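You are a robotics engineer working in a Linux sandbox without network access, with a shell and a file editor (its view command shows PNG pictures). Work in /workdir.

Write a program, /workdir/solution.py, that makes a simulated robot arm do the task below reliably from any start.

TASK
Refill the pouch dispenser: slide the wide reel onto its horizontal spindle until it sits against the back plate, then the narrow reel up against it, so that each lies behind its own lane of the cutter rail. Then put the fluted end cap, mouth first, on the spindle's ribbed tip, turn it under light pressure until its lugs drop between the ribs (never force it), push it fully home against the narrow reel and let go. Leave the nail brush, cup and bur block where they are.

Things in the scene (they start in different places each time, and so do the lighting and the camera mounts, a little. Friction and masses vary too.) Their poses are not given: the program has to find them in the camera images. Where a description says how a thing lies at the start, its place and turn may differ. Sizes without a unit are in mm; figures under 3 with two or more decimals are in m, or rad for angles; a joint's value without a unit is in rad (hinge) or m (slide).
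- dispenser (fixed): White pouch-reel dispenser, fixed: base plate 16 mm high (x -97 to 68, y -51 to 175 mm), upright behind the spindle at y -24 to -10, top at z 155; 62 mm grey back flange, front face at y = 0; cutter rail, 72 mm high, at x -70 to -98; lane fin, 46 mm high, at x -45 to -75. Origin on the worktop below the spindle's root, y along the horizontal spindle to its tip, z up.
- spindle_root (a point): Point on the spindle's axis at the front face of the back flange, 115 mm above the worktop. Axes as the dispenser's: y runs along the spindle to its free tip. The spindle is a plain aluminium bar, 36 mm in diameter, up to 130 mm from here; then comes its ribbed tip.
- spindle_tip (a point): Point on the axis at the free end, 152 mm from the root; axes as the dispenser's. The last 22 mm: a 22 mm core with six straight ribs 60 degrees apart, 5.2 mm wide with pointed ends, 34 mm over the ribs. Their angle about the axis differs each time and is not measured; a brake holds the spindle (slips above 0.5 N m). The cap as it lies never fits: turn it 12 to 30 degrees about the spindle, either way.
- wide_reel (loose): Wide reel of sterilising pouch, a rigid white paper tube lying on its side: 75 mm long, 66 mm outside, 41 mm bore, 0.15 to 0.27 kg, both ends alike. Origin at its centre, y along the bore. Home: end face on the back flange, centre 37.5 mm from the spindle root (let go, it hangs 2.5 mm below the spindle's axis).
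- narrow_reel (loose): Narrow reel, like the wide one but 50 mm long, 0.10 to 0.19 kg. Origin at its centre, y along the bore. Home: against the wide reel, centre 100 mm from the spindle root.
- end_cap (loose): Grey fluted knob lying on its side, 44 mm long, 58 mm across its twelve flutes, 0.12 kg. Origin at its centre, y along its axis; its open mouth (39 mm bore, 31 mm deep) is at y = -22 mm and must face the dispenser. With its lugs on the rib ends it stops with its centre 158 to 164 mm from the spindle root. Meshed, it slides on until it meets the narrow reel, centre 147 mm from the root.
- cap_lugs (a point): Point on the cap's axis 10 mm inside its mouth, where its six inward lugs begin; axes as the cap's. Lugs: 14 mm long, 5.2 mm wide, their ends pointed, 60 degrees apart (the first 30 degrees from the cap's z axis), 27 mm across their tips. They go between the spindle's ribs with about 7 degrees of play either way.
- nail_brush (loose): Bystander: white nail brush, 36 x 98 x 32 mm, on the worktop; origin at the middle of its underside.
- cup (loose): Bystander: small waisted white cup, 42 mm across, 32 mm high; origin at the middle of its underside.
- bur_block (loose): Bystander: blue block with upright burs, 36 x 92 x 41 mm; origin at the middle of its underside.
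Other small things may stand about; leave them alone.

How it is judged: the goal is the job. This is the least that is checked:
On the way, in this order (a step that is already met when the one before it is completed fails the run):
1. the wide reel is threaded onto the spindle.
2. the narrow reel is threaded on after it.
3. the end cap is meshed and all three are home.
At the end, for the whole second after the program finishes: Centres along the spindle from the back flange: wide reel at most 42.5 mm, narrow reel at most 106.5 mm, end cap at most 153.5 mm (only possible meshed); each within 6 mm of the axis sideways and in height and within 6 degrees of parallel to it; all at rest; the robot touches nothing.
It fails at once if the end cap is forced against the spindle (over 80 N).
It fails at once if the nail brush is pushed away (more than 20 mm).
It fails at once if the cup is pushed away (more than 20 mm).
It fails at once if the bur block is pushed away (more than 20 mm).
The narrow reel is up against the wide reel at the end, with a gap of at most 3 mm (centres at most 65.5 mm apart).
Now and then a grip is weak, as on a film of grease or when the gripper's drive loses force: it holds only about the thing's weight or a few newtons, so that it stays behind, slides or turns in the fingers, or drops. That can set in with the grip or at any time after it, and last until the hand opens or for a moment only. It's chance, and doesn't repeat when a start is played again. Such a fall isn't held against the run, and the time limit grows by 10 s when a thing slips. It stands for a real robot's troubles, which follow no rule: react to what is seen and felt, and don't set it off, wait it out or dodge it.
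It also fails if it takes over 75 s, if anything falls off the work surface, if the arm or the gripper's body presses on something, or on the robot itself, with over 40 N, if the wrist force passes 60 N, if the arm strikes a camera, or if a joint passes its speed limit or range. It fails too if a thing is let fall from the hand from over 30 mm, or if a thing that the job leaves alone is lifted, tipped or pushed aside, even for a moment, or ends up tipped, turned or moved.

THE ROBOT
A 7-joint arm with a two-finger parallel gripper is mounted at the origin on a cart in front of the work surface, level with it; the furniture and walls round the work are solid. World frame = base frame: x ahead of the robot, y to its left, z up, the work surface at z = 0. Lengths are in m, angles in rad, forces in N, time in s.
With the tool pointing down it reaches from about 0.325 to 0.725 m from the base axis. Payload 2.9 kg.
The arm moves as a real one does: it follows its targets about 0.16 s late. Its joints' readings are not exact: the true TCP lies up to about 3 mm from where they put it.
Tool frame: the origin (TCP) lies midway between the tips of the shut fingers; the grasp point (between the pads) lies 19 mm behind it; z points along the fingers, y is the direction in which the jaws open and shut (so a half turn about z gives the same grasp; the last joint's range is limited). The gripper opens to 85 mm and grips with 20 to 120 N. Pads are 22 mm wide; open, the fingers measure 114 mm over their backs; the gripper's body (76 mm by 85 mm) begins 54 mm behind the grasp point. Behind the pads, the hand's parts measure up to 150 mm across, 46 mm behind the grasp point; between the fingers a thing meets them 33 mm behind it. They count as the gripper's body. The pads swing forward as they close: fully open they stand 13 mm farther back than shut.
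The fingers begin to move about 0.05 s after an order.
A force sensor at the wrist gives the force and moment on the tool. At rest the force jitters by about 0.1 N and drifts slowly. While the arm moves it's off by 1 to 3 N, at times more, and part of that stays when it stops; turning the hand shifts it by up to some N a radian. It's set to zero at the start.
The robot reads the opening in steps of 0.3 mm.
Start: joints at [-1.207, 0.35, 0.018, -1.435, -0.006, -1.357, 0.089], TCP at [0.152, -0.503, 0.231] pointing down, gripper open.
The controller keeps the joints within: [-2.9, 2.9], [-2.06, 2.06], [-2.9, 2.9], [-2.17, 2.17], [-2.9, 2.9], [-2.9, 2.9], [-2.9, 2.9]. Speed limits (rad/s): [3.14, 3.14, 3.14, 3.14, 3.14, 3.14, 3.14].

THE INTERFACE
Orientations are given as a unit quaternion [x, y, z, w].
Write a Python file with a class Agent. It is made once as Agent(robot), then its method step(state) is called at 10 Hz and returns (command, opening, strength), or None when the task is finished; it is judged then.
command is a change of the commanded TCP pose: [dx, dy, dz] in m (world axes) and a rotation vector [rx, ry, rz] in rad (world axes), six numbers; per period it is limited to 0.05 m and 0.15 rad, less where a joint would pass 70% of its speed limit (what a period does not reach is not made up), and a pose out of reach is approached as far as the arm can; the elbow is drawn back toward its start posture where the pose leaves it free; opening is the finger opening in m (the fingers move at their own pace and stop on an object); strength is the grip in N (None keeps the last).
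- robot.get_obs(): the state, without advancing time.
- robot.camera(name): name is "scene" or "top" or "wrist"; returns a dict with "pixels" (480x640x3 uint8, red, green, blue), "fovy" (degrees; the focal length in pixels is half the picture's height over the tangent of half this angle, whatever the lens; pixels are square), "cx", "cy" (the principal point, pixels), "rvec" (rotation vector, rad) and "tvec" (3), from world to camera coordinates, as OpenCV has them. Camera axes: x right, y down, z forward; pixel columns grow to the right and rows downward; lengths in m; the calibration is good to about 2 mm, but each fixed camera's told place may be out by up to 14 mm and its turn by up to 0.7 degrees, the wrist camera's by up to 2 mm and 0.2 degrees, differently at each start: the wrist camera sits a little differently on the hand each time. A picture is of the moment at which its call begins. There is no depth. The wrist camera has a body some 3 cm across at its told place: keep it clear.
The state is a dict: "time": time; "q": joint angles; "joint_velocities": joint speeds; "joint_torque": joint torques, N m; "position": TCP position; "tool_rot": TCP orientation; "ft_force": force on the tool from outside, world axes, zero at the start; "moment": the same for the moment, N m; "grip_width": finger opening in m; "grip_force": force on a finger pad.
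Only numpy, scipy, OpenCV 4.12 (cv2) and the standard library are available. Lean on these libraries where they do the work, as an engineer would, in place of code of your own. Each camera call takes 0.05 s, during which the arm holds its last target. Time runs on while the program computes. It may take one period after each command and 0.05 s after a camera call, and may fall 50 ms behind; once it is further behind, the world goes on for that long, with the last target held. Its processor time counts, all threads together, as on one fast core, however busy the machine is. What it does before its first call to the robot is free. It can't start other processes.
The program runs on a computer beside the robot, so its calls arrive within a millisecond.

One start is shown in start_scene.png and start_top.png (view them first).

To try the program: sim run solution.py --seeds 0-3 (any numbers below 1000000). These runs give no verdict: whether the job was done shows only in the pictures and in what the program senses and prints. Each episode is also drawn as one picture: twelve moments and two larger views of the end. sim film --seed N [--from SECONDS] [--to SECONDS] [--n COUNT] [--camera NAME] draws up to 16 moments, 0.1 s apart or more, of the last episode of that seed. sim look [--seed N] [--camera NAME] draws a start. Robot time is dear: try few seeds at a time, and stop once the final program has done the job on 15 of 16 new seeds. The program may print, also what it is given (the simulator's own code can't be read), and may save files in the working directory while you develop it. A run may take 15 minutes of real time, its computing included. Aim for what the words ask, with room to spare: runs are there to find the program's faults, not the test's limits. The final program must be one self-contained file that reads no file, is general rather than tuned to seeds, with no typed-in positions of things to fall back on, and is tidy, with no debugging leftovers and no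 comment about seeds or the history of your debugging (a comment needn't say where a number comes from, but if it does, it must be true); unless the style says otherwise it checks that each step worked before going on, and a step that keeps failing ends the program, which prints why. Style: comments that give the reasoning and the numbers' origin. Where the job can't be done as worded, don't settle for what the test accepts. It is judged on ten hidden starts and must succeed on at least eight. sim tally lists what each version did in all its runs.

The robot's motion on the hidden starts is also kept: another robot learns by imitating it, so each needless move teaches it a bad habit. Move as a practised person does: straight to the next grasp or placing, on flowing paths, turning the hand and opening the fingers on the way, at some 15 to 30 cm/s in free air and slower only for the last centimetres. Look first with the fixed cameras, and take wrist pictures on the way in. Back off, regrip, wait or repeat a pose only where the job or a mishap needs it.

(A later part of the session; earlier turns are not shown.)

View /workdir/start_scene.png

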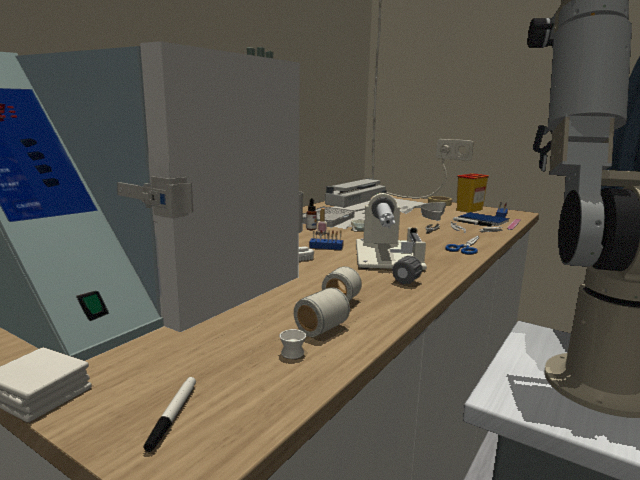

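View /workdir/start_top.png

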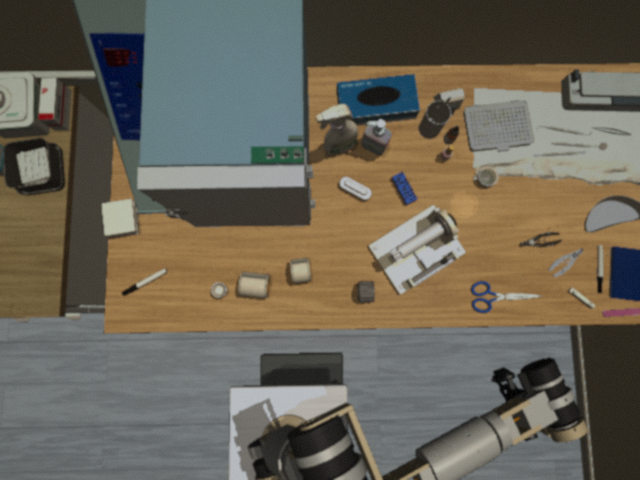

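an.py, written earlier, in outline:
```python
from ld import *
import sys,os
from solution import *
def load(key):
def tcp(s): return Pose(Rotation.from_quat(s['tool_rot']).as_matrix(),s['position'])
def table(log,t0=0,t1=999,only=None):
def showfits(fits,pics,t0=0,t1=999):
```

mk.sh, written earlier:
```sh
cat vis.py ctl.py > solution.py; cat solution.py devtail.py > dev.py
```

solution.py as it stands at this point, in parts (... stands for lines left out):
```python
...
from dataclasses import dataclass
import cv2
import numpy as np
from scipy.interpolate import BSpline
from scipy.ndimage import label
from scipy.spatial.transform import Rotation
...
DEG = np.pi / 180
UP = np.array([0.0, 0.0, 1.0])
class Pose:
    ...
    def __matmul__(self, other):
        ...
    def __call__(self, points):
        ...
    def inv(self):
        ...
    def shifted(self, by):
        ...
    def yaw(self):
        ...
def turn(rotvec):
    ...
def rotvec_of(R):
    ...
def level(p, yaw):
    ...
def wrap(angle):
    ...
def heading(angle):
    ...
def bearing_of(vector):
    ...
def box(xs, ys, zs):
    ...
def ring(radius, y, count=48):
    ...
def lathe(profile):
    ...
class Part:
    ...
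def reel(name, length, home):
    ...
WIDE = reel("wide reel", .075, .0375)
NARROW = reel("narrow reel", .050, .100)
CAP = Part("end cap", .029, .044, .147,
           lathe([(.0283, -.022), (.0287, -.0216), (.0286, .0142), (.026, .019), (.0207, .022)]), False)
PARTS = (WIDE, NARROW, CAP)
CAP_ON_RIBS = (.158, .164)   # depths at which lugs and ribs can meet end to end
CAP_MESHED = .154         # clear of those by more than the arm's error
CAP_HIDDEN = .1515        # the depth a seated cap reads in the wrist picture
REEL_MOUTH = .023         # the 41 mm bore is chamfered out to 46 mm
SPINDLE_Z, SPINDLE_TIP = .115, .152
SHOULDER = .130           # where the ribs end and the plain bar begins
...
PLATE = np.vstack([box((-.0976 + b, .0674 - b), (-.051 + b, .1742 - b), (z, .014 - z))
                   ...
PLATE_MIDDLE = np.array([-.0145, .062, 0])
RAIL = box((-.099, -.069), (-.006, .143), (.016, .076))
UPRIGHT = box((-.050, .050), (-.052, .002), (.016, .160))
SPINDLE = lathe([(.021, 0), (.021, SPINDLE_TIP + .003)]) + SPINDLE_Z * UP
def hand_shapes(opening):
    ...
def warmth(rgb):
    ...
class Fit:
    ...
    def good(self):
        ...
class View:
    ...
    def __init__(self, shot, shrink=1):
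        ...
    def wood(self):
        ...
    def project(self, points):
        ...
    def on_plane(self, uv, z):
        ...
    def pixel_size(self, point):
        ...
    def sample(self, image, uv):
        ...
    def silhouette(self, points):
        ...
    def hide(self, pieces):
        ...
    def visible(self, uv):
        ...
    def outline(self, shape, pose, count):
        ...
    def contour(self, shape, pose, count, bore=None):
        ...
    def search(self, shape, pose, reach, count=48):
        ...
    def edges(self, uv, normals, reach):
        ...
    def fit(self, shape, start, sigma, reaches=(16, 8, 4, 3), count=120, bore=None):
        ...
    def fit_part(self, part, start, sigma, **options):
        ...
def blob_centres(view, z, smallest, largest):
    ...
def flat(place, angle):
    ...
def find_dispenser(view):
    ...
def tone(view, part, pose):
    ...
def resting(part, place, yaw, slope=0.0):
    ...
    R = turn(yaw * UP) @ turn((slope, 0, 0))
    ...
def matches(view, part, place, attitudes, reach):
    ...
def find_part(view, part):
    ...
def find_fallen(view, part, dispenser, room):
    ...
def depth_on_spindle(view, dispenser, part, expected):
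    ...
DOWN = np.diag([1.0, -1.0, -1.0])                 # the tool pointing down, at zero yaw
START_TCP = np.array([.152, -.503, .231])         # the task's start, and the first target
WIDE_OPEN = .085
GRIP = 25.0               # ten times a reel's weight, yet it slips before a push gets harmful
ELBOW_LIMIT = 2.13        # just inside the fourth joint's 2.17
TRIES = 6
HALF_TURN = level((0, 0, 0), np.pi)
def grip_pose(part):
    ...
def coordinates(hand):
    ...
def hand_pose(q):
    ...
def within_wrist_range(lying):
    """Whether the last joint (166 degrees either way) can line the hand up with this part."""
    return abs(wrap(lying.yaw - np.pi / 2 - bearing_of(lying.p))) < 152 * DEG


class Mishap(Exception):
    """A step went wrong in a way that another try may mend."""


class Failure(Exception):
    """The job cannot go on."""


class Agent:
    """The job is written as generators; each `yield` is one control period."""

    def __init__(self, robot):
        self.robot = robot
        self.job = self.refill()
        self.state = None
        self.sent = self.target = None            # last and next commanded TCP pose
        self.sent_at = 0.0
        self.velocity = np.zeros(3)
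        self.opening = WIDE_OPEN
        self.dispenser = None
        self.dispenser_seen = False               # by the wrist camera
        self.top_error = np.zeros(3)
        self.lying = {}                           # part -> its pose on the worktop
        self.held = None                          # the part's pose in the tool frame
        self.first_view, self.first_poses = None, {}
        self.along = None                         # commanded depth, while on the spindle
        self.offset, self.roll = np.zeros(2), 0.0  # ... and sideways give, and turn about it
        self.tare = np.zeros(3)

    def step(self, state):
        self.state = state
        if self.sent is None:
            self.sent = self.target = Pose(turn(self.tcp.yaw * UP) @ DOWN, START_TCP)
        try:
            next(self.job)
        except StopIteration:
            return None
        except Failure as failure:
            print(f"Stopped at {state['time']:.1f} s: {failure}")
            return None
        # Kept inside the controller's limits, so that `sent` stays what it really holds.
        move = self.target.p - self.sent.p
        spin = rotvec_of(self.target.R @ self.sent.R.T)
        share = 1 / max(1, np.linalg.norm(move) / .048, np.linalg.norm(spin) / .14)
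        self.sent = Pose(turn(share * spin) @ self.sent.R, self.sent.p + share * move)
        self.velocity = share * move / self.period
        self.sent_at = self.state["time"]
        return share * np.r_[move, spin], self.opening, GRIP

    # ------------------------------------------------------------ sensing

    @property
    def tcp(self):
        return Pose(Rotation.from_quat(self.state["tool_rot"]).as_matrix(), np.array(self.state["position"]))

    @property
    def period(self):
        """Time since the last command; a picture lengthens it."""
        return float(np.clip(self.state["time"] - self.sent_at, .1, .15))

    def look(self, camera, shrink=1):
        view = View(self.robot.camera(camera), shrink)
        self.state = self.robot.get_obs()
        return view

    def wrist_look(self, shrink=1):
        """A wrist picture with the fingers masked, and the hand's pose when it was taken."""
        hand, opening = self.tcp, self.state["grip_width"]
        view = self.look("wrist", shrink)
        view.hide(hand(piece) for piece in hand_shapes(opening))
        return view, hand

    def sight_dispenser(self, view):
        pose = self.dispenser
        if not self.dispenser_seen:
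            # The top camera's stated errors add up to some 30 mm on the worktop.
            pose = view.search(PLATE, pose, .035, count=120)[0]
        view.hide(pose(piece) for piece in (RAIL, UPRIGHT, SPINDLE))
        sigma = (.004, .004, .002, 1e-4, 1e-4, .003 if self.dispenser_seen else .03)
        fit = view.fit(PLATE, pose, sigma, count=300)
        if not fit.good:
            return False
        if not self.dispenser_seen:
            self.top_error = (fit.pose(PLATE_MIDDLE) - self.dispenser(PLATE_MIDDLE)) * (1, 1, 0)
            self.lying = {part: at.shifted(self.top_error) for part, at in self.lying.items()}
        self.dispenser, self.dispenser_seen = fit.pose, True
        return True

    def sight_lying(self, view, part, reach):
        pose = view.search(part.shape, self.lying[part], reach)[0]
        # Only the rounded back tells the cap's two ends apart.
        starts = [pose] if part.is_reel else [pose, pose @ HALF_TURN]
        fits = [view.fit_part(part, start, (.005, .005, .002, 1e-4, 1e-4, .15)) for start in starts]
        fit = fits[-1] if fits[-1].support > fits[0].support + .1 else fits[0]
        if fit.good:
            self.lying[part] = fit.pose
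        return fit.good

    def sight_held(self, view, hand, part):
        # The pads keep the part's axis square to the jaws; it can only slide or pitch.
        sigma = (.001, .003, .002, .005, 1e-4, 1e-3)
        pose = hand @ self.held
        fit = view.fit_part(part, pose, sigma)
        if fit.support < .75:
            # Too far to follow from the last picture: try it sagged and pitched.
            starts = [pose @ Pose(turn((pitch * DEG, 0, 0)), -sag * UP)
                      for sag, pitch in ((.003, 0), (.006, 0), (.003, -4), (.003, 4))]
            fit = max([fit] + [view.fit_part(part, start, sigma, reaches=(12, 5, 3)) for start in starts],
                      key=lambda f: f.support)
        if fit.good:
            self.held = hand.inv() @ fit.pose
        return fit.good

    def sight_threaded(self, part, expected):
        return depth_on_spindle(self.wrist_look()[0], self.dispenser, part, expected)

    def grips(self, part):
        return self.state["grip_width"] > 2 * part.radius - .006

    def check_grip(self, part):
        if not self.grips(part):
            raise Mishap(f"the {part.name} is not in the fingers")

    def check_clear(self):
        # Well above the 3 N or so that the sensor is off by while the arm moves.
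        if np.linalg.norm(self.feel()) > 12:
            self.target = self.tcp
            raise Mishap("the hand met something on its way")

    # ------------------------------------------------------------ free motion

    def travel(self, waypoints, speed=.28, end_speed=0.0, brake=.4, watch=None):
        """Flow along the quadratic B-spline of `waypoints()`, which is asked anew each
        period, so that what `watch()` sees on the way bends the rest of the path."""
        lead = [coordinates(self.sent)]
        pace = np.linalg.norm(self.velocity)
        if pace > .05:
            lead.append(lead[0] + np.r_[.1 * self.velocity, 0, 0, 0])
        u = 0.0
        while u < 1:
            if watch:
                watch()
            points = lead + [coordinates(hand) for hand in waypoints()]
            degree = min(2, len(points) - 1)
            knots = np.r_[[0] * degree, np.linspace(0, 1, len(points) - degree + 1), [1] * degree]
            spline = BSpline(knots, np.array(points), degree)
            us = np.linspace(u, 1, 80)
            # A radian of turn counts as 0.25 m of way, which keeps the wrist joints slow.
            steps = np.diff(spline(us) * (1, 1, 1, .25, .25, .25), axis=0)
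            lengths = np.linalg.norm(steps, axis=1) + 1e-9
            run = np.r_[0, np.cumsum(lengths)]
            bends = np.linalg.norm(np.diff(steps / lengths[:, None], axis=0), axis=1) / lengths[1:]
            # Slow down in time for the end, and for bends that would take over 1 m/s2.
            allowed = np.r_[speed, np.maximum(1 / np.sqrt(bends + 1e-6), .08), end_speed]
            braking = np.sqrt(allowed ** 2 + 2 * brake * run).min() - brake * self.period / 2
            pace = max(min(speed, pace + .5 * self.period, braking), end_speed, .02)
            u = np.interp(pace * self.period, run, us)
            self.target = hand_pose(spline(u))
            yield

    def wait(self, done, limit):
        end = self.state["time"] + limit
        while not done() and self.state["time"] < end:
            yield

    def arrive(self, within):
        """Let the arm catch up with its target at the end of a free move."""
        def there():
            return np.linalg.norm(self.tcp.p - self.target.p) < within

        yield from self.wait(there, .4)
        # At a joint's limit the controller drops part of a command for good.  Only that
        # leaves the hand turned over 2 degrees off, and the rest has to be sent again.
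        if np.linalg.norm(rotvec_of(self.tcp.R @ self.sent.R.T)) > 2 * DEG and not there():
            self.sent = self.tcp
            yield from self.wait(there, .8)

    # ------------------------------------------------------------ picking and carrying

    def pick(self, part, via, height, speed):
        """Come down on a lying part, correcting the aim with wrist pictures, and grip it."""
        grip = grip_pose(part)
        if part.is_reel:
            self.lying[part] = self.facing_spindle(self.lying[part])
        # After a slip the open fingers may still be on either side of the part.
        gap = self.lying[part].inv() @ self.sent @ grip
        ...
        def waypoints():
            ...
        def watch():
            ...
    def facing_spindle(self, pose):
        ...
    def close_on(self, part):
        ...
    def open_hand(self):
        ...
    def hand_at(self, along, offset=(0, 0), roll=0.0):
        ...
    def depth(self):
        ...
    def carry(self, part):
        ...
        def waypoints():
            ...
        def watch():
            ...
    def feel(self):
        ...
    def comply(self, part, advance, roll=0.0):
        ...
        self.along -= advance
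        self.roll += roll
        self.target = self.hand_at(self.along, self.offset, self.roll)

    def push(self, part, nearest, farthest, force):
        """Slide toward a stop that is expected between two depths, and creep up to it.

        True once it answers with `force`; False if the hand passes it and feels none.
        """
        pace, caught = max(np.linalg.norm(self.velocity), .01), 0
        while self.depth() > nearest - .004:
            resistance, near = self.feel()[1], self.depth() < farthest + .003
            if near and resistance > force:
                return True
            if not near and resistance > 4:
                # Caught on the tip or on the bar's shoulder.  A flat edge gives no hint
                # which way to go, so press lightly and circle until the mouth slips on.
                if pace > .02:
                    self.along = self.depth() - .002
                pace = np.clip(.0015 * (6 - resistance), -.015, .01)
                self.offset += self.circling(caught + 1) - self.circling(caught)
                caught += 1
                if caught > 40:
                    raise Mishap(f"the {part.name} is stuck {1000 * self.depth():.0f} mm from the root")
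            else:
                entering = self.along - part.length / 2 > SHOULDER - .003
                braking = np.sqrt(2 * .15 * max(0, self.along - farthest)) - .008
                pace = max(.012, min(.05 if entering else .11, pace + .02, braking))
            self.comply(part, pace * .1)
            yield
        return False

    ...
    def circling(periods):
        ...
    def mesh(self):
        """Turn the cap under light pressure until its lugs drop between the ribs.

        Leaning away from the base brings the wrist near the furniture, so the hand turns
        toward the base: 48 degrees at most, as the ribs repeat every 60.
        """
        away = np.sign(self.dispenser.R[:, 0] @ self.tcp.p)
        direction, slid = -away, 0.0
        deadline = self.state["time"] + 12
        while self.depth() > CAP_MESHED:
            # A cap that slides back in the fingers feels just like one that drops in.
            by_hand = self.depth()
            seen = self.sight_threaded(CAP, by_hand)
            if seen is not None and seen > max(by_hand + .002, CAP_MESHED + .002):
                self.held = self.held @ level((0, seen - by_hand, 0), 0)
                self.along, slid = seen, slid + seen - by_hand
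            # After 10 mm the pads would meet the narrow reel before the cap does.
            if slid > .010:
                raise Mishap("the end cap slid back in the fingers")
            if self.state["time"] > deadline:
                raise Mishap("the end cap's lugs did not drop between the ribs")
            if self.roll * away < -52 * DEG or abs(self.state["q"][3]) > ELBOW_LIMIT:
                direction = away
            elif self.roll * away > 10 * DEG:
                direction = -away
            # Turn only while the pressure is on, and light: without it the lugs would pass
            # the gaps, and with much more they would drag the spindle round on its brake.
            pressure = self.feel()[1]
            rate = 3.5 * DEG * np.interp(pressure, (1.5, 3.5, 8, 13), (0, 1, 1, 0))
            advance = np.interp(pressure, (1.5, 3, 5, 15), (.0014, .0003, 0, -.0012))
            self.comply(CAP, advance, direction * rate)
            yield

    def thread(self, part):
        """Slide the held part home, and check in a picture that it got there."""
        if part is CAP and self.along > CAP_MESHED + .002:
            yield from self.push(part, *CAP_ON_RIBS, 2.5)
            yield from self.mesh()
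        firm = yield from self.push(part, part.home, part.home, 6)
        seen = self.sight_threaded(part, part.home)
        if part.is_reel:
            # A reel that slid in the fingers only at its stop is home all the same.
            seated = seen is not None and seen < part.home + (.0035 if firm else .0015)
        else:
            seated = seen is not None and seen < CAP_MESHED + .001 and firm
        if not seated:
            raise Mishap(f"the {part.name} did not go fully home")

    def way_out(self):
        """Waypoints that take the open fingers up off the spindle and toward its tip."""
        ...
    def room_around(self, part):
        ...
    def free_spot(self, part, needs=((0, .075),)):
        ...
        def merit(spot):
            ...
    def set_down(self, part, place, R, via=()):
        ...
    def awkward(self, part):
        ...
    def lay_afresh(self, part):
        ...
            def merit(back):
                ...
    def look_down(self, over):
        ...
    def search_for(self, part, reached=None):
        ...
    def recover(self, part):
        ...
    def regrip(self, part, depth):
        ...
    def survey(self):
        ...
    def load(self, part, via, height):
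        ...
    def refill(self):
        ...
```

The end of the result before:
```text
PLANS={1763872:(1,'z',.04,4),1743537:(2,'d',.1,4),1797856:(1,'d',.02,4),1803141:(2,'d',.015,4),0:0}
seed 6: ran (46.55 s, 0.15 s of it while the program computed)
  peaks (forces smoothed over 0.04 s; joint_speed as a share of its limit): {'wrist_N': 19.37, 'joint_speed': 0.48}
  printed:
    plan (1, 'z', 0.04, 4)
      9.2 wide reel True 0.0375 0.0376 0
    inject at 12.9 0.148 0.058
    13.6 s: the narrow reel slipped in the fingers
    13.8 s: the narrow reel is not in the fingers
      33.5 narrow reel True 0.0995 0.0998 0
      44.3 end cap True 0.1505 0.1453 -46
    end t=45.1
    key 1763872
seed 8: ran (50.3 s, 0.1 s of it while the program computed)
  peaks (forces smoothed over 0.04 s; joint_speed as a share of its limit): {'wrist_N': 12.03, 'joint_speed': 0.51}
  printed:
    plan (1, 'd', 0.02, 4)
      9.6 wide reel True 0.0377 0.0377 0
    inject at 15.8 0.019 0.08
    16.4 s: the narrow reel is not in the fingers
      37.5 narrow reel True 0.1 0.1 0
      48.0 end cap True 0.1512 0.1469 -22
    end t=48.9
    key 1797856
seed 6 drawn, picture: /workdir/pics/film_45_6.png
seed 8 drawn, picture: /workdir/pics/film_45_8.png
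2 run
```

```bash
cd /workdir && python - <<'E'
s=open('ctl.py').read()
a=s.index("    def arrive(");b=s.index("    # ------------------------------------------------------------ picking and")
s=s[:a]+'''    def arrive(self, within):
        """Let the arm catch up with its target at the end of a free move."""
        def askew():
            return np.linalg.norm(rotvec_of(self.tcp.R @ self.target.R.T)) > 2 * DEG

        def there():
            return np.linalg.norm(self.tcp.p - self.target.p) < within and not askew()

        yield from self.wait(there, .4)
        # At a joint's limit the controller drops part of a command for good.  Lag and
        # friction never leave the hand this far off, so the rest is sent again.
        if askew():
            self.sent = self.tcp
            yield from self.wait(there, .8)

'''+s[b:]
open('ctl.py','w').write(s)
E
sh mk.sh; (cat dev.py inj.txt; echo "PLANS={1786535:(0,'d',.03,4),1771740:(0,'z',.03,4),1762618:(1,'d',-.02,4),1833822:(2,'z',.05,4),0:0}") > inj.py; sim run inj.py --seeds 1,2,4,11
```

```text
seed 1: ran (33.79 s, 0.19 s of it while the program computed)
  peaks (forces smoothed over 0.04 s; joint_speed as a share of its limit): {'wrist_N': 30.19, 'joint_speed': 0.4}
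  printed:
    plan (0, 'z', 0.03, 4)
    4.9 s: the wide reel slipped in the fingers
    inject at 5.0 0.207 0.034
      12.3 wide reel True 0.0375 0.0377 0
      20.6 narrow reel True 0.0998 0.0999 0
      31.4 end cap True 0.1507 0.1497 -52
    end t=32.2
    key 1771740
seed 2: ran (44.31 s, 0.16 s of it while the program computed)
  peaks (forces smoothed over 0.04 s; joint_speed as a share of its limit): {'wrist_N': 11.73, 'joint_speed': 0.37}
  printed:
    plan (2, 'z', 0.05, 4)
      9.1 wide reel True 0.0377 0.0375 0
      17.2 narrow reel True 0.0998 0.0998 0
    inject at 21.6 0.368 0.053
    22.2 s: the end cap slipped in the fingers
    22.4 s: the end cap is not in the fingers
      42.1 end cap True 0.1502 0.1468 0
    end t=42.9
    key 1833822
seed 4: ran (45.95 s, 0.1 s of it while the program computed)
  peaks (forces smoothed over 0.04 s; joint_speed as a share of its limit): {'wrist_N': 15.65, 'joint_speed': 0.49}
  printed:
    plan (0, 'd', 0.03, 4)
    inject at 7.0 0.019 0.081
    7.7 s: the wide reel is not in the fingers
      27.0 wide reel True 0.0375 0.0374 0
      34.6 narrow reel True 0.0998 0.0997 0
      43.7 end cap True 0.1507 0.1465 -16
    end t=44.5
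    key 1786535
seed 11: ran (34.6 s, 0.1 s of it while the program computed)
  peaks (forces smoothed over 0.04 s; joint_speed as a share of its limit): {'wrist_N': 19.26, 'joint_speed': 0.38}
  printed:
    plan (1, 'd', -0.02, 4)
      8.6 wide reel True 0.0377 0.0376 0
    inject at 16.8 -0.025 0.08
      20.4 narrow reel True 0.1283 0.099 0
    20.4 s: the narrow reel did not go fully home
      22.4 narrow reel True 0.1018 0.1022 0
      32.4 end cap True 0.1507 0.1468 -18
    end t=33.1
    key 1762618
seed 1 drawn, picture: /workdir/pics/film_49_1.png
seed 2 drawn, picture: /workdir/pics/film_49_2.png
seed 4 drawn, picture: /workdir/pics/film_49_4.png
seed 11 drawn, picture: /workdir/pics/film_49_11.png
4 run
```

```bash
cd /workdir && python -c "
from an import *
log,fits,pics=load(1771740)
table(log,4.2,7.2);table(log,27.5,33)
print()
log,fits,pics=load(1762618)
table(log,20.2,23)
" | cut -c1-135
```

View /workdir/pics/film_49_1.png

```text
 4.20 oad/pick/close_on/wait p  201.7  398.1   18.7 cmd    0.0 off  0.0  0.0 roll   0.0 F   0.0  -0.1  -0.1 w 79.3 g 0 cpu 0 
 4.30 oad/pick/close_on/wait p  201.3  398.3   18.0 cmd    0.0 off  0.0  0.0 roll   0.0 F   4.8  -2.4   1.6 w 65.9 g 5 cpu 0 
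 4.40 load/carry/travel      p  201.9  398.2   33.3 cmd    0.0 off  0.0  0.0 roll   0.0 F  -0.2   0.1   3.7 w 65.3 g 31 cpu 0 
 4.50 load/carry/travel      p  201.9  398.2   33.4 cmd    0.0 off  0.0  0.0 roll   0.0 F   0.1   0.3  -1.8 w 65.3 g 30 cpu 1 
 4.60 load/carry/travel      p  201.6  398.7   34.8 cmd    0.0 off  0.0  0.0 roll   0.0 F   0.2  -0.1  -1.3 w 65.9 g 6 cpu 0 
 4.75 load/carry/travel      p  201.6  397.5   41.6 cmd    0.0 off  0.0  0.0 roll   0.0 F   0.6   0.0  -0.7 w 64.4 g 32 cpu 9 
 4.90 ecover/set_down/travel p  202.5  397.4   56.2 cmd    0.0 off  0.0  0.0 roll   0.0 F  -0.1   0.4  -1.5 w 64.4 g 30 cpu 11 
 5.00 ecover/set_down/travel p  203.6  396.9   68.2 cmd    0.0 off  0.0  0.0 roll   0.0 F  -0.3  -0.1  -0.4 w 64.4 g 30 cpu 0 
 5.10 ecover/set_down/travel p  203.8  397.5   71.2 cmd    0.0 off  0.0  0.0 roll   0.0 F   0.5   0.0   0.3 w 67.7 g 0 cpu 1 
 5.20 ecover/set_down/travel p  205.0  397.1   69.6 cmd    0.0 off  0.0  0.0 roll   0.0 F   0.2   0.3   0.6 w 68.0 g 0 cpu 0 
 5.30 ecover/set_down/travel p  206.8  396.5   62.1 cmd    0.0 off  0.0  0.0 roll   0.0 F  -0.2   0.1   0.2 w 68.0 g 0 cpu 0 
 5.40 load/recover/set_down  p  205.3  397.4   54.8 cmd    0.0 off  0.0  0.0 roll   0.0 F  -0.3  -0.1  -0.5 w 68.0 g 0 cpu 0 
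 5.50 load/recover/set_down  p  204.3  397.5   50.9 cmd    0.0 off  0.0  0.0 roll   0.0 F  -0.2  -0.1  -0.1 w 62.1 g 0 cpu 1 
 5.60 et_down/open_hand/wait p  203.5  398.4   46.0 cmd    0.0 off  0.0  0.0 roll   0.0 F  -0.9   4.2  27.5 w 54.9 g 28 cpu 0 
 5.70 et_down/open_hand/wait p  203.1  398.9   43.4 cmd    0.0 off  0.0  0.0 roll   0.0 F  -0.1   0.5  -2.3 w 60.9 g 0 cpu 0 
 5.80 et_down/open_hand/wait p  202.6  398.0   43.3 cmd    0.0 off  0.0  0.0 roll   0.0 F   0.4  -0.2  -1.3 w 74.8 g 0 cpu 0 
 5.95 load/pick/travel       p  200.4  399.4   43.7 cmd    0.0 off  0.0  0.0 roll   0.0 F   0.0   0.0   0.0 w 84.9 g 0 cpu 10 
 6.05 load/pick/travel       p  201.0  399.8   43.9 cmd    0.0 off  0.0  0.0 roll   0.0 F   0.1  -0.3   1.2 w 84.9 g 0 cpu 0 
 6.15 load/pick/travel       p  203.1  399.1   39.1 cmd    0.0 off  0.0  0.0 roll   0.0 F   0.3   0.0   0.2 w 84.9 g 0 cpu 0 
 6.25 load/pick/travel       p  205.9  397.4   32.0 cmd    0.0 off  0.0  0.0 roll   0.0 F   0.7   0.2   0.4 w 84.9 g 0 cpu 0 
 6.35 k/close_on/arrive/wait p  206.5  396.5   25.3 cmd    0.0 off  0.0  0.0 roll   0.0 F  -0.1  -0.1  -0.5 w 84.9 g 0 cpu 0 
 6.45 k/close_on/arrive/wait p  205.6  396.8   21.3 cmd    0.0 off  0.0  0.0 roll   0.0 F   0.4  -0.3  -0.3 w 84.9 g 0 cpu 0 
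 6.55 load/pick/close_on     p  205.2  396.9   19.6 cmd    0.0 off  0.0  0.0 roll   0.0 F   0.6  -0.2   0.0 w 84.9 g 0 cpu 0 
 6.65 oad/pick/close_on/wait p  204.8  397.0   18.9 cmd    0.0 off  0.0  0.0 roll   0.0 F   0.5  -0.4   0.1 w 79.3 g 0 cpu 0 
 6.75 oad/pick/close_on/wait p  203.6  397.9   18.6 cmd    0.0 off  0.0  0.0 roll   0.0 F  -3.4   2.4   6.2 w 65.9 g 5 cpu 0 
 6.85 load/carry/travel      p  203.7  397.3   33.1 cmd    0.0 off  0.0  0.0 roll   0.0 F   0.4   0.2   6.3 w 65.3 g 29 cpu 0 
 6.95 load/carry/travel      p  203.6  397.3   33.1 cmd    0.0 off  0.0  0.0 roll   0.0 F   0.7  -0.0   5.0 w 65.3 g 29 cpu 1 
 7.05 load/carry/travel      p  202.5  398.4   33.3 cmd    0.0 off  0.0  0.0 roll   0.0 F   1.1  -0.8  -2.9 w 65.3 g 28 cpu 0 
 7.20 load/carry/travel      p  201.8  397.8   46.9 cmd    0.0 off  0.0  0.0 roll   0.0 F  -0.1   0.2  -1.7 w 65.3 g 28 cpu 11 
27.60 load/thread/mesh       p   -1.8  161.0  115.0 cmd  157.3 off -1.5  0.1 roll  -3.5 F  -0.4   5.7   3.7 w 57.6 g 28 cpu 7 [160.5, 1
27.75 load/thread/mesh       p   -1.8  161.1  114.8 cmd  157.7 off -1.6  0.7 roll  -6.7 F  -3.2   8.4  12.6 w 57.6 g 29 cpu 8 [160.5, 1
27.90 load/thread/mesh       p   -2.0  161.0  114.9 cmd  158.4 off -1.6  1.3 roll  -8.1 F  -1.8  11.0  15.3 w 57.6 g 29 cpu 7 [160.5, 1
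28.05 load/thread/mesh       p   -2.0  160.9  115.1 cmd  159.2 off -1.6  1.8 roll  -9.1 F  -0.9  11.7  11.7 w 57.6 g 29 cpu 9 [160.5, 1
28.20 load/thread/mesh       p   -2.0  160.9  115.3 cmd  159.7 off -1.6  2.1 roll -11.6 F  -0.8   9.4   8.7 w 57.6 g 28 cpu 7 [160.5, 1
28.35 load/thread/mesh       p   -2.1  161.0  115.5 cmd  160.0 off -1.6  2.4 roll -15.1 F  -1.5   7.5   7.5 w 57.6 g 28 cpu 7 [160.5, 1
28.50 load/thread/mesh       p   -2.2  161.2  115.6 cmd  160.2 off -1.6  2.7 roll -18.6 F  -0.5   6.6   7.8 w 57.6 g 28 cpu 8 [160.8, 1
28.65 load/thread/mesh       p   -2.3  161.2  115.7 cmd  160.6 off -1.6  3.1 roll -22.0 F  -0.9   8.1   8.7 w 57.6 g 28 cpu 10 [161.2, 
28.80 load/thread/mesh       p   -2.4  161.1  116.0 cmd  160.9 off -1.6  3.2 roll -25.5 F   0.5   7.3   3.2 w 57.6 g 28 cpu 8 [161.2, 1
28.95 load/thread/mesh       p   -2.6  161.8  116.8 cmd  160.9 off -1.6  2.9 roll -29.0 F   0.8   4.9  -6.7 w 57.6 g 28 cpu 7 [161.5, 1
29.10 load/thread/mesh       p   -3.0  161.7  117.8 cmd  161.0 off -1.6  2.9 roll -32.5 F   0.8   5.7  -1.5 w 57.6 g 29 cpu 8 [162.5, 1
29.25 load/thread/mesh       p   -4.3  161.5  118.1 cmd  161.1 off -1.6  2.9 roll -36.0 F  -0.0   6.5   1.4 w 57.6 g 29 cpu 9 [162.8, 1
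29.40 load/thread/mesh       p   -5.5  161.2  117.6 cmd  161.1 off -1.6  2.9 roll -39.5 F   0.3   4.7  -0.0 w 57.6 g 29 cpu 7 [162.5, 1
29.55 load/thread/mesh       p   -6.0  161.2  116.8 cmd  159.9 off -1.6  2.9 roll -40.0 F   0.4   1.8  -2.3 w 57.6 g 29 cpu 8 [162.5, 1
29.70 load/thread/mesh       p   -4.9  160.6  117.4 cmd  158.6 off -1.6  2.9 roll -40.1 F   0.5   1.6  -0.5 w 57.6 g 29 cpu 9 [162.0, 1
29.85 load/thread/mesh       p   -4.6  160.2  117.5 cmd  157.3 off -1.6  2.9 roll -40.5 F   0.2   1.7  -0.1 w 57.6 g 29 cpu 7 [161.8, 1
30.00 load/thread/mesh       p   -3.4  159.1  116.8 cmd  155.9 off -1.6  2.9 roll -40.5 F   0.3  -0.4  -0.0 w 57.6 g 29 cpu 8 [160.8, 1
30.15 load/thread/mesh       p   -2.8  158.8  117.0 cmd  155.1 off -1.6  2.9 roll -41.9 F  -0.7   2.3   0.1 w 57.6 g 29 cpu 9 [159.8, 1
30.30 load/thread/mesh       p   -2.7  158.7  117.2 cmd  155.0 off -1.6  2.9 roll -45.4 F  -1.2   4.4  -0.9 w 57.6 g 29 cpu 9 [159.5, 1
30.45 load/thread/mesh       p   -2.3  158.2  117.2 cmd  155.1 off -1.6  2.9 roll -48.9 F  -1.7   5.9   0.1 w 57.6 g 29 cpu 9 [159.2, 1
30.60 load/thread/mesh       p   -2.5  157.2  117.3 cmd  155.0 off -1.6  2.9 roll -52.4 F  -0.8   4.2  -0.1 w 57.6 g 29 cpu 9 [158.2, 1
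30.75 load/thread/mesh       p   -2.6  153.5  117.5 cmd  153.6 off -1.6  2.9 roll -52.4 F  -1.0  -1.5  -1.7 w 57.6 g 29 cpu 8 [155.8, 1
30.90 load/thread/mesh       p   -2.8  154.1  117.9 cmd  152.2 off -1.6  2.9 roll -52.4 F  -0.3  -0.2   0.2 w 57.6 g 29 cpu 9 [155.2, 1
31.00 load/thread/push       p   -2.5  153.9  117.9 cmd  149.2 off -1.6  2.9 roll -52.4 F  -1.0   0.2  -0.4 w 57.6 g 29 cpu 0 
31.10 load/thread/push       p   -2.2  153.1  117.9 cmd  147.4 off -1.6  2.9 roll -52.4 F  -1.2   1.0  -1.4 w 57.6 g 29 cpu 0 
31.20 load/thread/push       p   -1.9  151.2  117.9 cmd  146.2 off -1.6  2.8 roll -52.4 F  -1.8   2.2  -2.2 w 57.6 g 29 cpu 0 
31.30 load/thread/push       p   -1.8  149.9  117.9 cmd  145.0 off -1.7  2.8 roll -52.4 F  -3.7   5.0  -2.5 w 57.6 g 29 cpu 0 
31.45 load/open_hand/wait    p   12.7  153.4  107.0 cmd  145.0 off -1.7  2.8 roll -52.4 F  -4.8   7.6  -1.9 w 57.6 g 30 cpu 8 
31.55 load/open_hand/wait    p   13.3  149.4  107.8 cmd  145.0 off -1.7  2.8 roll -52.4 F  -1.4  -0.3  -0.4 w 63.3 g 1 cpu 0 
31.65 travel                 p   15.3  148.8  108.9 cmd    0.0 off -1.7  2.8 roll -52.4 F  -0.1   0.2   1.5 w 77.2 g 0 cpu 0 
31.75 travel                 p   16.2  149.2  108.7 cmd    0.0 off -1.7  2.8 roll -52.4 F  -0.2   0.1   1.4 w 84.9 g 0 cpu 0 
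31.85 travel                 p   15.8  150.1  108.9 cmd    0.0 off -1.7  2.8 roll -52.4 F   1.3   0.1   1.7 w 84.9 g 0 cpu 1 
31.95 travel                 p    8.2  152.4  112.3 cmd    0.0 off -1.7  2.8 roll -52.4 F   0.2   0.1   1.1 w 84.9 g 0 cpu 0 
32.05 travel                 p    0.2  156.5  117.3 cmd    0.0 off -1.7  2.8 roll -52.4 F  -0.2  -0.0   1.3 w 84.9 g 0 cpu 1 
32.15 travel                 p   -7.4  159.8  121.6 cmd    0.0 off -1.7  2.8 roll -52.4 F  -0.2  -0.1   1.3 w 84.9 g 0 cpu 0 
32.25                        p  -13.7  161.6  123.7 cmd    0.0 off -1.7  2.8 roll -52.4 F  -2.0  -0.0   1.4 w 84.9 g 0 cpu 0 

20.20 load/thread/push       p   -1.1   99.4  116.7 cmd   94.6 off -3.2  0.3 roll   0.0 F   4.4   4.8  11.5 w 65.0 g 35 cpu 0 
20.40 recover/open_hand/wait p   -0.6   99.5  101.1 cmd   94.6 off -3.2  0.3 roll   0.0 F   4.0   7.2  10.3 w 65.0 g 35 cpu 16 
20.50 recover/open_hand/wait p   -2.1   97.3  100.4 cmd   94.6 off -3.2  0.3 roll   0.0 F   1.0   0.9   0.7 w 70.7 g 0 cpu 1 
20.60 load/regrip/travel     p   -6.3   95.2  115.0 cmd    0.0 off  0.0 -2.0 roll   0.0 F   0.0   0.3   1.2 w 83.8 g 0 cpu 1 
20.70 load/regrip/travel     p   -9.5   93.6  115.1 cmd    0.0 off  0.0 -2.0 roll   0.0 F  -1.3  -0.0   1.0 w 84.9 g 0 cpu 1 
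20.80 load/regrip/travel     p   -6.8   95.8  114.1 cmd    0.0 off  0.0 -2.0 roll   0.0 F   1.1  -2.1   1.3 w 84.9 g 0 cpu 0 
20.90 load/regrip/travel     p   -5.2  104.5  112.0 cmd    0.0 off  0.0 -2.0 roll   0.0 F  -0.6  -0.1   0.7 w 84.9 g 0 cpu 0 
21.00 load/regrip/travel     p   -2.0  114.3  112.3 cmd    0.0 off  0.0 -2.0 roll   0.0 F  -0.1   0.6   1.4 w 84.9 g 0 cpu 0 
21.10 p/close_on/arrive/wait p    1.3  122.6  112.9 cmd    0.0 off  0.0 -2.0 roll   0.0 F   0.0   0.0   0.0 w 84.9 g 0 cpu 0 
21.20 p/close_on/arrive/wait p    4.0  127.9  113.1 cmd    0.0 off  0.0 -2.0 roll   0.0 F   1.6  -0.0   0.4 w 84.9 g 0 cpu 0 
21.30 load/regrip/close_on   p    1.5  128.2  113.3 cmd    0.0 off  0.0 -2.0 roll   0.0 F   0.5  -0.7   0.5 w 84.9 g 0 cpu 1 
21.40 d/regrip/close_on/wait p    0.5  128.3  113.3 cmd    0.0 off  0.0 -2.0 roll   0.0 F   0.3  -0.6   0.2 w 79.3 g 0 cpu 0 
21.50 load/thread/push       p    0.2  128.3  113.4 cmd  124.8 off  0.0 -1.6 roll   0.0 F  -0.1  -0.3   8.8 w 65.9 g 29 cpu 0 
21.60 load/thread/push       p    0.3  128.2  113.7 cmd  119.8 off  0.0 -1.6 roll   0.0 F   0.4  -0.4   1.4 w 65.9 g 27 cpu 0 
21.70 load/thread/push       p    0.3  128.2  113.8 cmd  112.9 off  0.0 -1.6 roll   0.0 F  -0.2  -0.2  -1.0 w 65.9 g 28 cpu 0 
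21.80 load/thread/push       p   -0.8  123.8  115.3 cmd  107.4 off  0.0 -1.6 roll   0.0 F  -0.4  -0.6  -0.4 w 65.9 g 28 cpu 0 
21.90 load/thread/push       p   -0.4  117.8  115.1 cmd  103.5 off  0.0 -1.6 roll   0.0 F   0.3   0.2  -0.8 w 65.9 g 28 cpu 0 
22.00 load/thread/push       p   -0.3  112.0  114.4 cmd  101.1 off  0.0 -1.6 roll   0.0 F   0.1   0.2  -0.4 w 65.9 g 28 cpu 0 
22.10 load/thread/push       p   -0.1  107.6  114.1 cmd   99.9 off  0.0 -1.6 roll   0.0 F   0.1   1.2   1.3 w 65.9 g 28 cpu 0 
22.20 load/thread/push       p   -0.0  104.4  114.1 cmd   98.7 off  0.0 -1.5 roll   0.0 F   0.1   2.2   3.3 w 65.9 g 28 cpu 0 
22.30 load/thread/push       p    0.0  102.4  114.0 cmd   97.5 off  0.0 -1.4 roll   0.0 F   0.2   4.9   4.6 w 65.9 g 28 cpu 0 
22.45 load/open_hand/wait    p    0.1  102.3   98.9 cmd   97.5 off  0.0 -1.4 roll   0.0 F  -1.1  10.1   8.7 w 65.9 g 28 cpu 10 
22.55 load/open_hand/wait    p    0.3   98.9   98.7 cmd   97.5 off  0.0 -1.4 roll   0.0 F   2.5  -3.9  -1.6 w 71.9 g 0 cpu 0 
22.65 load/pick/travel       p   -1.7   97.0   99.0 cmd    0.0 off  0.0 -1.4 roll   0.0 F   0.0   0.0   0.0 w 84.3 g 0 cpu 1 
22.75 load/pick/travel       p   -3.2   96.2   98.9 cmd    0.0 off  0.0 -1.4 roll   0.0 F   0.1   0.3  -0.0 w 84.9 g 0 cpu 0 
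22.85 load/pick/travel       p   -5.0   96.7   99.3 cmd    0.0 off  0.0 -1.4 roll   0.0 F  -0.3  -0.4  -1.0 w 84.9 g 0 cpu 0 
22.95 load/pick/travel       p   -2.9  100.0  106.9 cmd    0.0 off  0.0 -1.4 roll   0.0 F   1.0  -0.1   0.6 w 84.9 g 0 cpu 1
```

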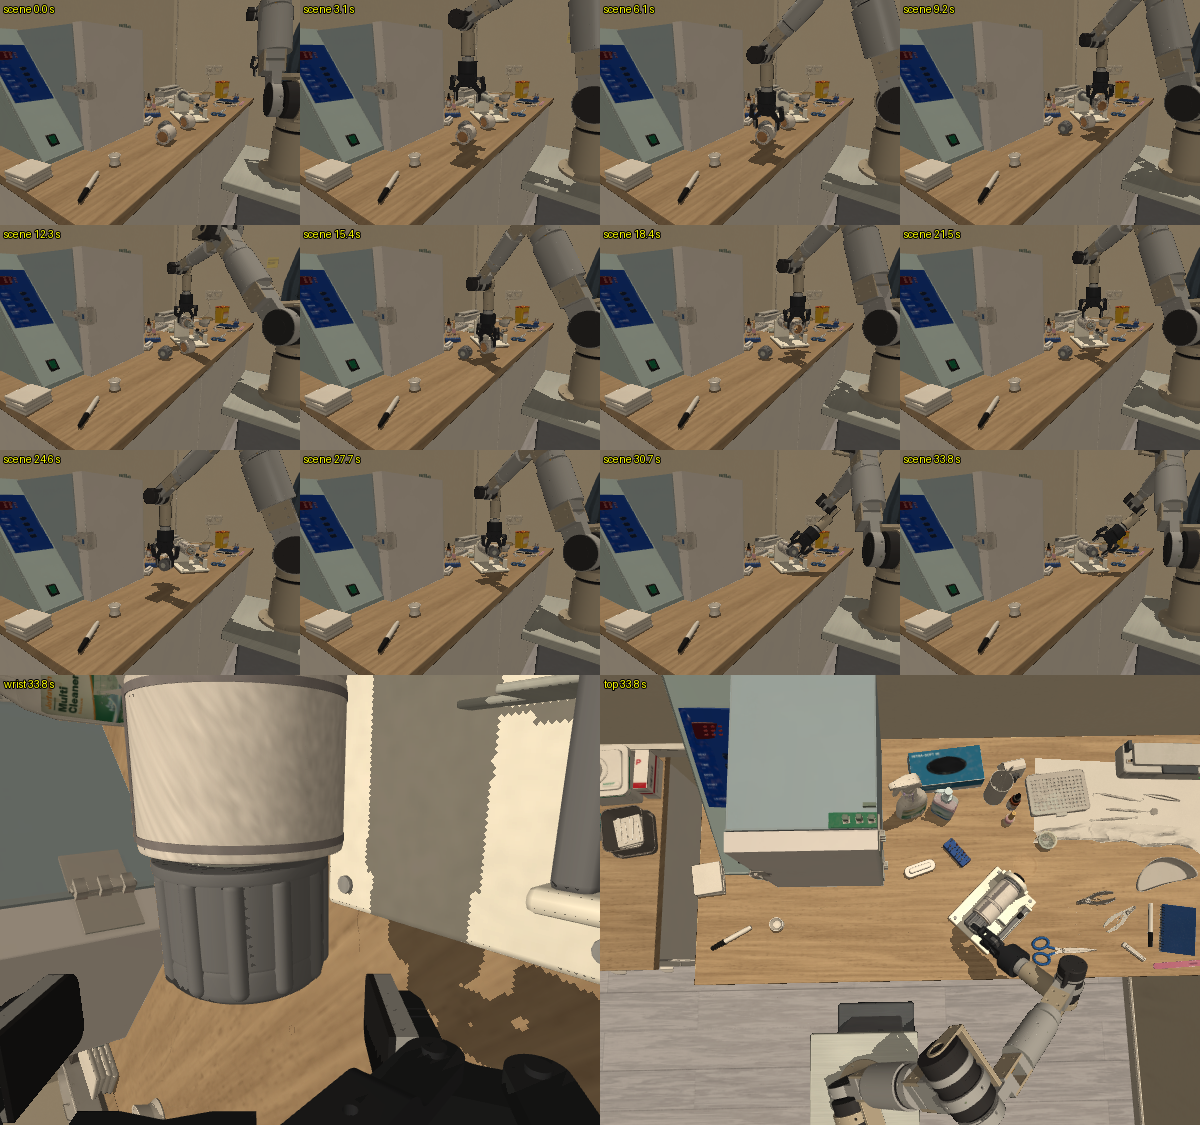

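```bash
cd /workdir && python - <<'E'
s=open('ctl.py').read()
def rep(a,b):
    global s
    assert s.count(a)==1,a
    s=s.replace(a,b)
rep('''        True once it answers with `force`; False if the hand passes it and feels none.
        """
        pace, caught = max(np.linalg.norm(self.velocity), .01), 0
        while self.depth() > nearest - .004:
            resistance, near = self.feel()[1], self.depth() < farthest + .003
            if near and resistance > force:
                return True
''','''        Ends once it answers with `force`, or when the hand has passed it by more than
        the arm's error.  Returns the greatest resistance felt there.
        """
        pace, caught, felt = max(np.linalg.norm(self.velocity), .01), 0, 0.0
        while self.depth() > nearest - .004:
            resistance, near = self.feel()[1], self.depth() < farthest + .004
            if near and (felt := max(felt, resistance)) > force:
                break
''')
rep('''            yield
        return False
''','''            yield
        return felt
''')
rep('''        firm = yield from self.push(part, part.home, part.home, 6)
''','''        # Rubbing on the spindle can take 8 N, so only more than that proves the stop.
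        firm = (yield from self.push(part, part.home, part.home, 12)) > 6
''')
rep('''            raise Mishap(f"the {part.name} did not go fully home")
''','''            raise Mishap(f"the {part.name} did not go fully home")
        # Ease off, or the arm would spring forward as the fingers let go.
        self.target = self.hand_at(self.depth() - .002, self.offset, self.roll)
''')
open('ctl.py','w').write(s)
E
sh mk.sh; sim run dev.py --seeds 1,9; python -c "
from an import *
log,fits,pics=load(1771740)
T=[l['st']['time'] for l in log if 'open_hand' in l['phase']]
for t in [t for i,t in enumerate(T) if i==0 or t-T[i-1]>1]: table(log,t-.7,t+.6);print()
"|cut -c1-120
```

```text
seed 1: ran (32.01 s, 0.11 s of it while the program computed)
  peaks (forces smoothed over 0.04 s; joint_speed as a share of its limit): {'wrist_N': 18.93, 'joint_speed': 0.4}
  printed:
      10.0 wide reel True 0.0377 0.0376 0
      18.4 narrow reel True 0.0998 0.0998 0
      29.8 end cap True 0.151 0.1453 -53
    end t=30.6
    key 1771740
seed 9: ran (30.89 s, 0.09 s of it while the program computed)
  peaks (forces smoothed over 0.04 s; joint_speed as a share of its limit): {'wrist_N': 17.54, 'joint_speed': 0.41}
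  printed:
      10.5 wide reel True 0.0387 0.0387 0
      19.5 narrow reel True 0.101 0.1009 0
      28.6 end cap True 0.1512 0.1468 -19
    end t=29.4
    key 1818628
seed 1 drawn, picture: /workdir/pics/film_51_1.png
seed 9 drawn, picture: /workdir/pics/film_51_9.png
2 run
 9.31 load/thread/push       p   -1.5   45.7  115.1 cmd   37.7 off -1.6  0.0 roll   0.0 F  -0.3  -0.5  -0.3 w 65.3 g 30 
 9.41 load/thread/push       p   -1.7   42.0  115.1 cmd   36.5 off -1.6  0.0 roll   0.0 F  -0.5  -0.4  -0.4 w 65.3 g 30 
 9.51 load/thread/push       p   -1.9   39.6  115.2 cmd   35.3 off -1.6  0.0 roll   0.0 F  -0.7  -0.7  -0.1 w 65.3 g 30 
 9.61 load/thread/push       p   -1.9   38.0  115.3 cmd   34.1 off -1.6  0.0 roll   0.0 F  -0.5  -0.4   0.1 w 65.3 g 30 
 9.71 load/thread/push       p   -1.9   37.7  115.2 cmd   32.9 off -1.6  0.0 roll   0.0 F  -0.9   3.8   2.2 w 65.3 g 30 
 9.81 load/thread/push       p   -1.8   37.7  115.2 cmd   31.7 off -1.6  0.2 roll   0.0 F  -1.9   8.6   4.8 w 65.3 g 30 
 9.96 load/open_hand/wait    p   -1.8   37.9  100.4 cmd   31.7 off -1.6  0.2 roll   0.0 F  -2.8  14.2   7.3 w 65.3 g 31 
10.06 load/open_hand/wait    p   -1.2   33.8  100.6 cmd   31.7 off -1.6  0.2 roll   0.0 F   0.9  -6.7  -0.1 w 71.0 g 0 c
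10.16 load/pick/travel       p   -1.2   33.7  100.4 cmd    0.0 off -1.6  0.2 roll   0.0 F   0.0   0.0   0.0 w 84.1 g 0 c
10.26 load/pick/travel       p   -1.2   33.9   99.4 cmd    0.0 off -1.6  0.2 roll   0.0 F   0.4  -0.6   0.4 w 84.9 g 0 c
10.36 load/pick/travel       p   -1.7   36.4  101.1 cmd    0.0 off -1.6  0.2 roll   0.0 F   0.3  -0.5   0.2 w 84.9 g 0 c
10.46 load/pick/travel       p   -2.6   40.5  108.7 cmd    0.0 off -1.6  0.2 roll   0.0 F   0.3  -0.6   0.7 w 84.9 g 0 c
10.56 load/pick/travel       p   -4.0   48.7  119.2 cmd    0.0 off -1.6  0.2 roll   0.0 F  -0.9  -0.8  -0.2 w 84.9 g 0 c

17.76 load/thread/push       p   -1.9  103.1  115.2 cmd   98.4 off -1.6  0.0 roll   0.0 F   0.1  -0.3  -0.1 w 65.3 g 29 
17.86 load/thread/push       p   -1.8  101.2  115.3 cmd   97.2 off -1.6  0.0 roll   0.0 F   0.4  -0.5   0.2 w 65.3 g 29 
17.96 load/thread/push       p   -1.9  100.4  115.3 cmd   96.0 off -1.6  0.0 roll   0.0 F   0.0   0.0  -0.2 w 65.3 g 29 
18.06 load/thread/push       p   -1.8  100.0  115.2 cmd   94.8 off -1.6  0.0 roll   0.0 F   0.1   3.6   1.6 w 65.3 g 30 
18.16 load/thread/push       p   -1.7   99.9  115.0 cmd   93.6 off -1.6  0.2 roll   0.0 F  -1.4   8.4   4.8 w 65.3 g 30 
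18.26 load/thread/push       p   -1.7   99.9  115.0 cmd   92.4 off -1.7  0.4 roll   0.0 F  -2.1  11.6   6.6 w 65.3 g 30 
18.41 load/open_hand/wait    p   -1.7  101.3  100.4 cmd   92.4 off -1.7  0.4 roll   0.0 F  -2.6  16.1   8.9 w 65.3 g 30 
18.51 load/open_hand/wait    p   -0.6   96.5  100.7 cmd   92.4 off -1.7  0.4 roll   0.0 F   1.4  -7.7  -0.7 w 71.0 g 0 c
18.61 load/pick/travel       p   -0.6   96.4  100.5 cmd    0.0 off -1.7  0.4 roll   0.0 F   0.0   0.0   0.0 w 84.1 g 0 c
18.71 load/pick/travel       p   -0.9   97.0   99.7 cmd    0.0 off -1.7  0.4 roll   0.0 F  -0.6  -0.4  -0.1 w 84.9 g 0 c
18.81 load/pick/travel       p   -2.4   99.1  102.6 cmd    0.0 off -1.7  0.4 roll   0.0 F  -0.2  -0.1   0.1 w 84.9 g 0 c
18.91 load/pick/travel       p   -3.7  103.8  109.9 cmd    0.0 off -1.7  0.4 roll   0.0 F  -0.5  -0.7   0.2 w 84.9 g 0 c
19.01 load/pick/travel       p   -5.9  111.9  120.1 cmd    0.0 off -1.7  0.4 roll   0.0 F  -1.5  -0.4   0.4 w 84.9 g 0 c

29.11 load/thread/push       p   -1.9  149.9  118.0 cmd  144.9 off -1.8  2.9 roll -52.9 F  -2.2   5.3  -0.2 w 57.6 g 29 
29.21 load/thread/push       p   -1.9  149.8  118.1 cmd  143.7 off -1.9  2.9 roll -52.9 F  -3.6   7.5  -1.2 w 57.6 g 30 
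29.31 load/thread/push       p   -2.1  146.5  117.9 cmd  142.5 off -2.0  2.7 roll -52.9 F  -2.8  -3.2  -4.9 w 57.6 g 29 
29.41 load/thread/push       p   -2.5  145.4  117.9 cmd  141.3 off -2.1  2.7 roll -52.9 F  -5.1   5.7  -1.4 w 57.6 g 30 
29.51 load/thread/push       p   -2.4  145.3  118.0 cmd  140.1 off -2.3  2.7 roll -52.9 F  -5.2   6.9  -1.6 w 57.6 g 30 
29.61 load/thread/push       p   -2.5  145.3  117.9 cmd  138.9 off -2.5  2.7 roll -52.9 F  -5.4   9.3  -0.6 w 57.6 g 30 
29.76 load/open_hand/wait    p   12.0  149.1  107.0 cmd  138.9 off -2.5  2.7 roll -52.9 F  -6.3  14.3   1.6 w 57.6 g 30 
29.86 load/open_hand/wait    p   12.6  145.2  107.5 cmd  138.9 off -2.5  2.7 roll -52.9 F  -0.5  -1.7   0.2 w 63.3 g 0 c
29.96 travel                 p   14.4  145.1  107.6 cmd    0.0 off -2.5  2.7 roll -52.9 F   0.2   0.4   0.6 w 77.2 g 0 c
30.06 travel                 p   15.5  146.0  106.9 cmd    0.0 off -2.5  2.7 roll -52.9 F  -0.3   0.9   1.2 w 84.9 g 0 c
30.16 travel                 p   13.3  147.8  107.8 cmd    0.0 off -2.5  2.7 roll -52.9 F  -0.5   0.4   0.5 w 84.9 g 0 c
30.26 travel                 p    7.8  151.2  112.8 cmd    0.0 off -2.5  2.7 roll -52.9 F   0.1   0.5   1.2 w 84.9 g 0 c
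30.36 travel                 p    0.4  155.1  118.3 cmd    0.0 off -2.5  2.7 roll -52.9 F   0.3   0.2   1.2 w 84.9 g 0 c
```

```bash
cd /workdir && python - <<'E'
s=open('ctl.py').read()
def rep(a,b):
    global s
    assert s.count(a)==1,a
    s=s.replace(a,b)
rep('''            resistance, near = self.feel()[1], self.depth() < farthest + .004
''','''            # The cap's mouth meets the bar's shoulder only 5 mm short of home, so an early
            # stop of the cap gets one round of circling before it is believed.
            slack = .002 if part is CAP and caught < 12 else .004
            resistance, near = self.feel()[1], self.depth() < farthest + slack
''')
rep('''        toward the base: 48 degrees at most, as the ribs repeat every 60.
''','''        toward the base.  The ribs repeat every 60 degrees and no gap is nearer than 12, so
        48 should do; past 52, or at the elbow's stop, the hand turns back and tries again.
''')
open('ctl.py','w').write(s)
E
sh mk.sh; python -m pyflakes solution.py 2>&1 | head; awk 'length>110{print FILENAME": "FNR": "length}' solution.py; wc -l solution.py; sim run dev.py --seeds 100-103
```

```text
solution.py: 644: 113
solution.py: 866: 113
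solution.py: 908: 115
solution.py: 928: 113
solution.py: 930: 111
1058 solution.py
seed 100: ran (29.2 s, 0.1 s of it while the program computed)
  peaks (forces smoothed over 0.04 s; joint_speed as a share of its limit): {'wrist_N': 17.48, 'joint_speed': 0.38}
  printed:
      9.2 wide reel True 0.0382 0.0384 0
      18.3 narrow reel True 0.0998 0.1004 0
      26.9 end cap True 0.1515 0.1464 -25
    end t=27.8
    key 1730955
seed 101: ran (33.36 s, 0.11 s of it while the program computed)
  peaks (forces smoothed over 0.04 s; joint_speed as a share of its limit): {'wrist_N': 22.74, 'joint_speed': 0.41}
  printed:
      8.8 wide reel True 0.0377 0.0373 0
      17.3 narrow reel True 0.1 0.0998 0
      31.1 end cap True 0.151 0.1503 -45
    end t=31.9
    key 1773451
seed 102: ran (30.1 s, 0.2 s of it while the program computed)
  peaks (forces smoothed over 0.04 s; joint_speed as a share of its limit): {'wrist_N': 17.06, 'joint_speed': 0.35}
  printed:
      9.6 wide reel True 0.0372 0.0371 0
      17.5 narrow reel True 0.0998 0.0998 0
      27.8 end cap True 0.1505 0.1465 -21
    end t=28.6
    key 1857018
seed 103: ran (30.01 s, 0.11 s of it while the program computed)
  peaks (forces smoothed over 0.04 s; joint_speed as a share of its limit): {'wrist_N': 18.27, 'joint_speed': 0.4}
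  printed:
      10.2 wide reel True 0.0377 0.0376 0
      18.5 narrow reel True 0.0998 0.0997 0
      27.8 end cap True 0.1502 0.1462 -18
    end t=28.6
    key 1805916
seed 100 drawn, picture: /workdir/pics/film_55_100.png
seed 101 drawn, picture: /workdir/pics/film_55_101.png
seed 102 drawn, picture: /workdir/pics/film_55_102.png
seed 103 drawn, picture: /workdir/pics/film_55_103.png
4 run
```

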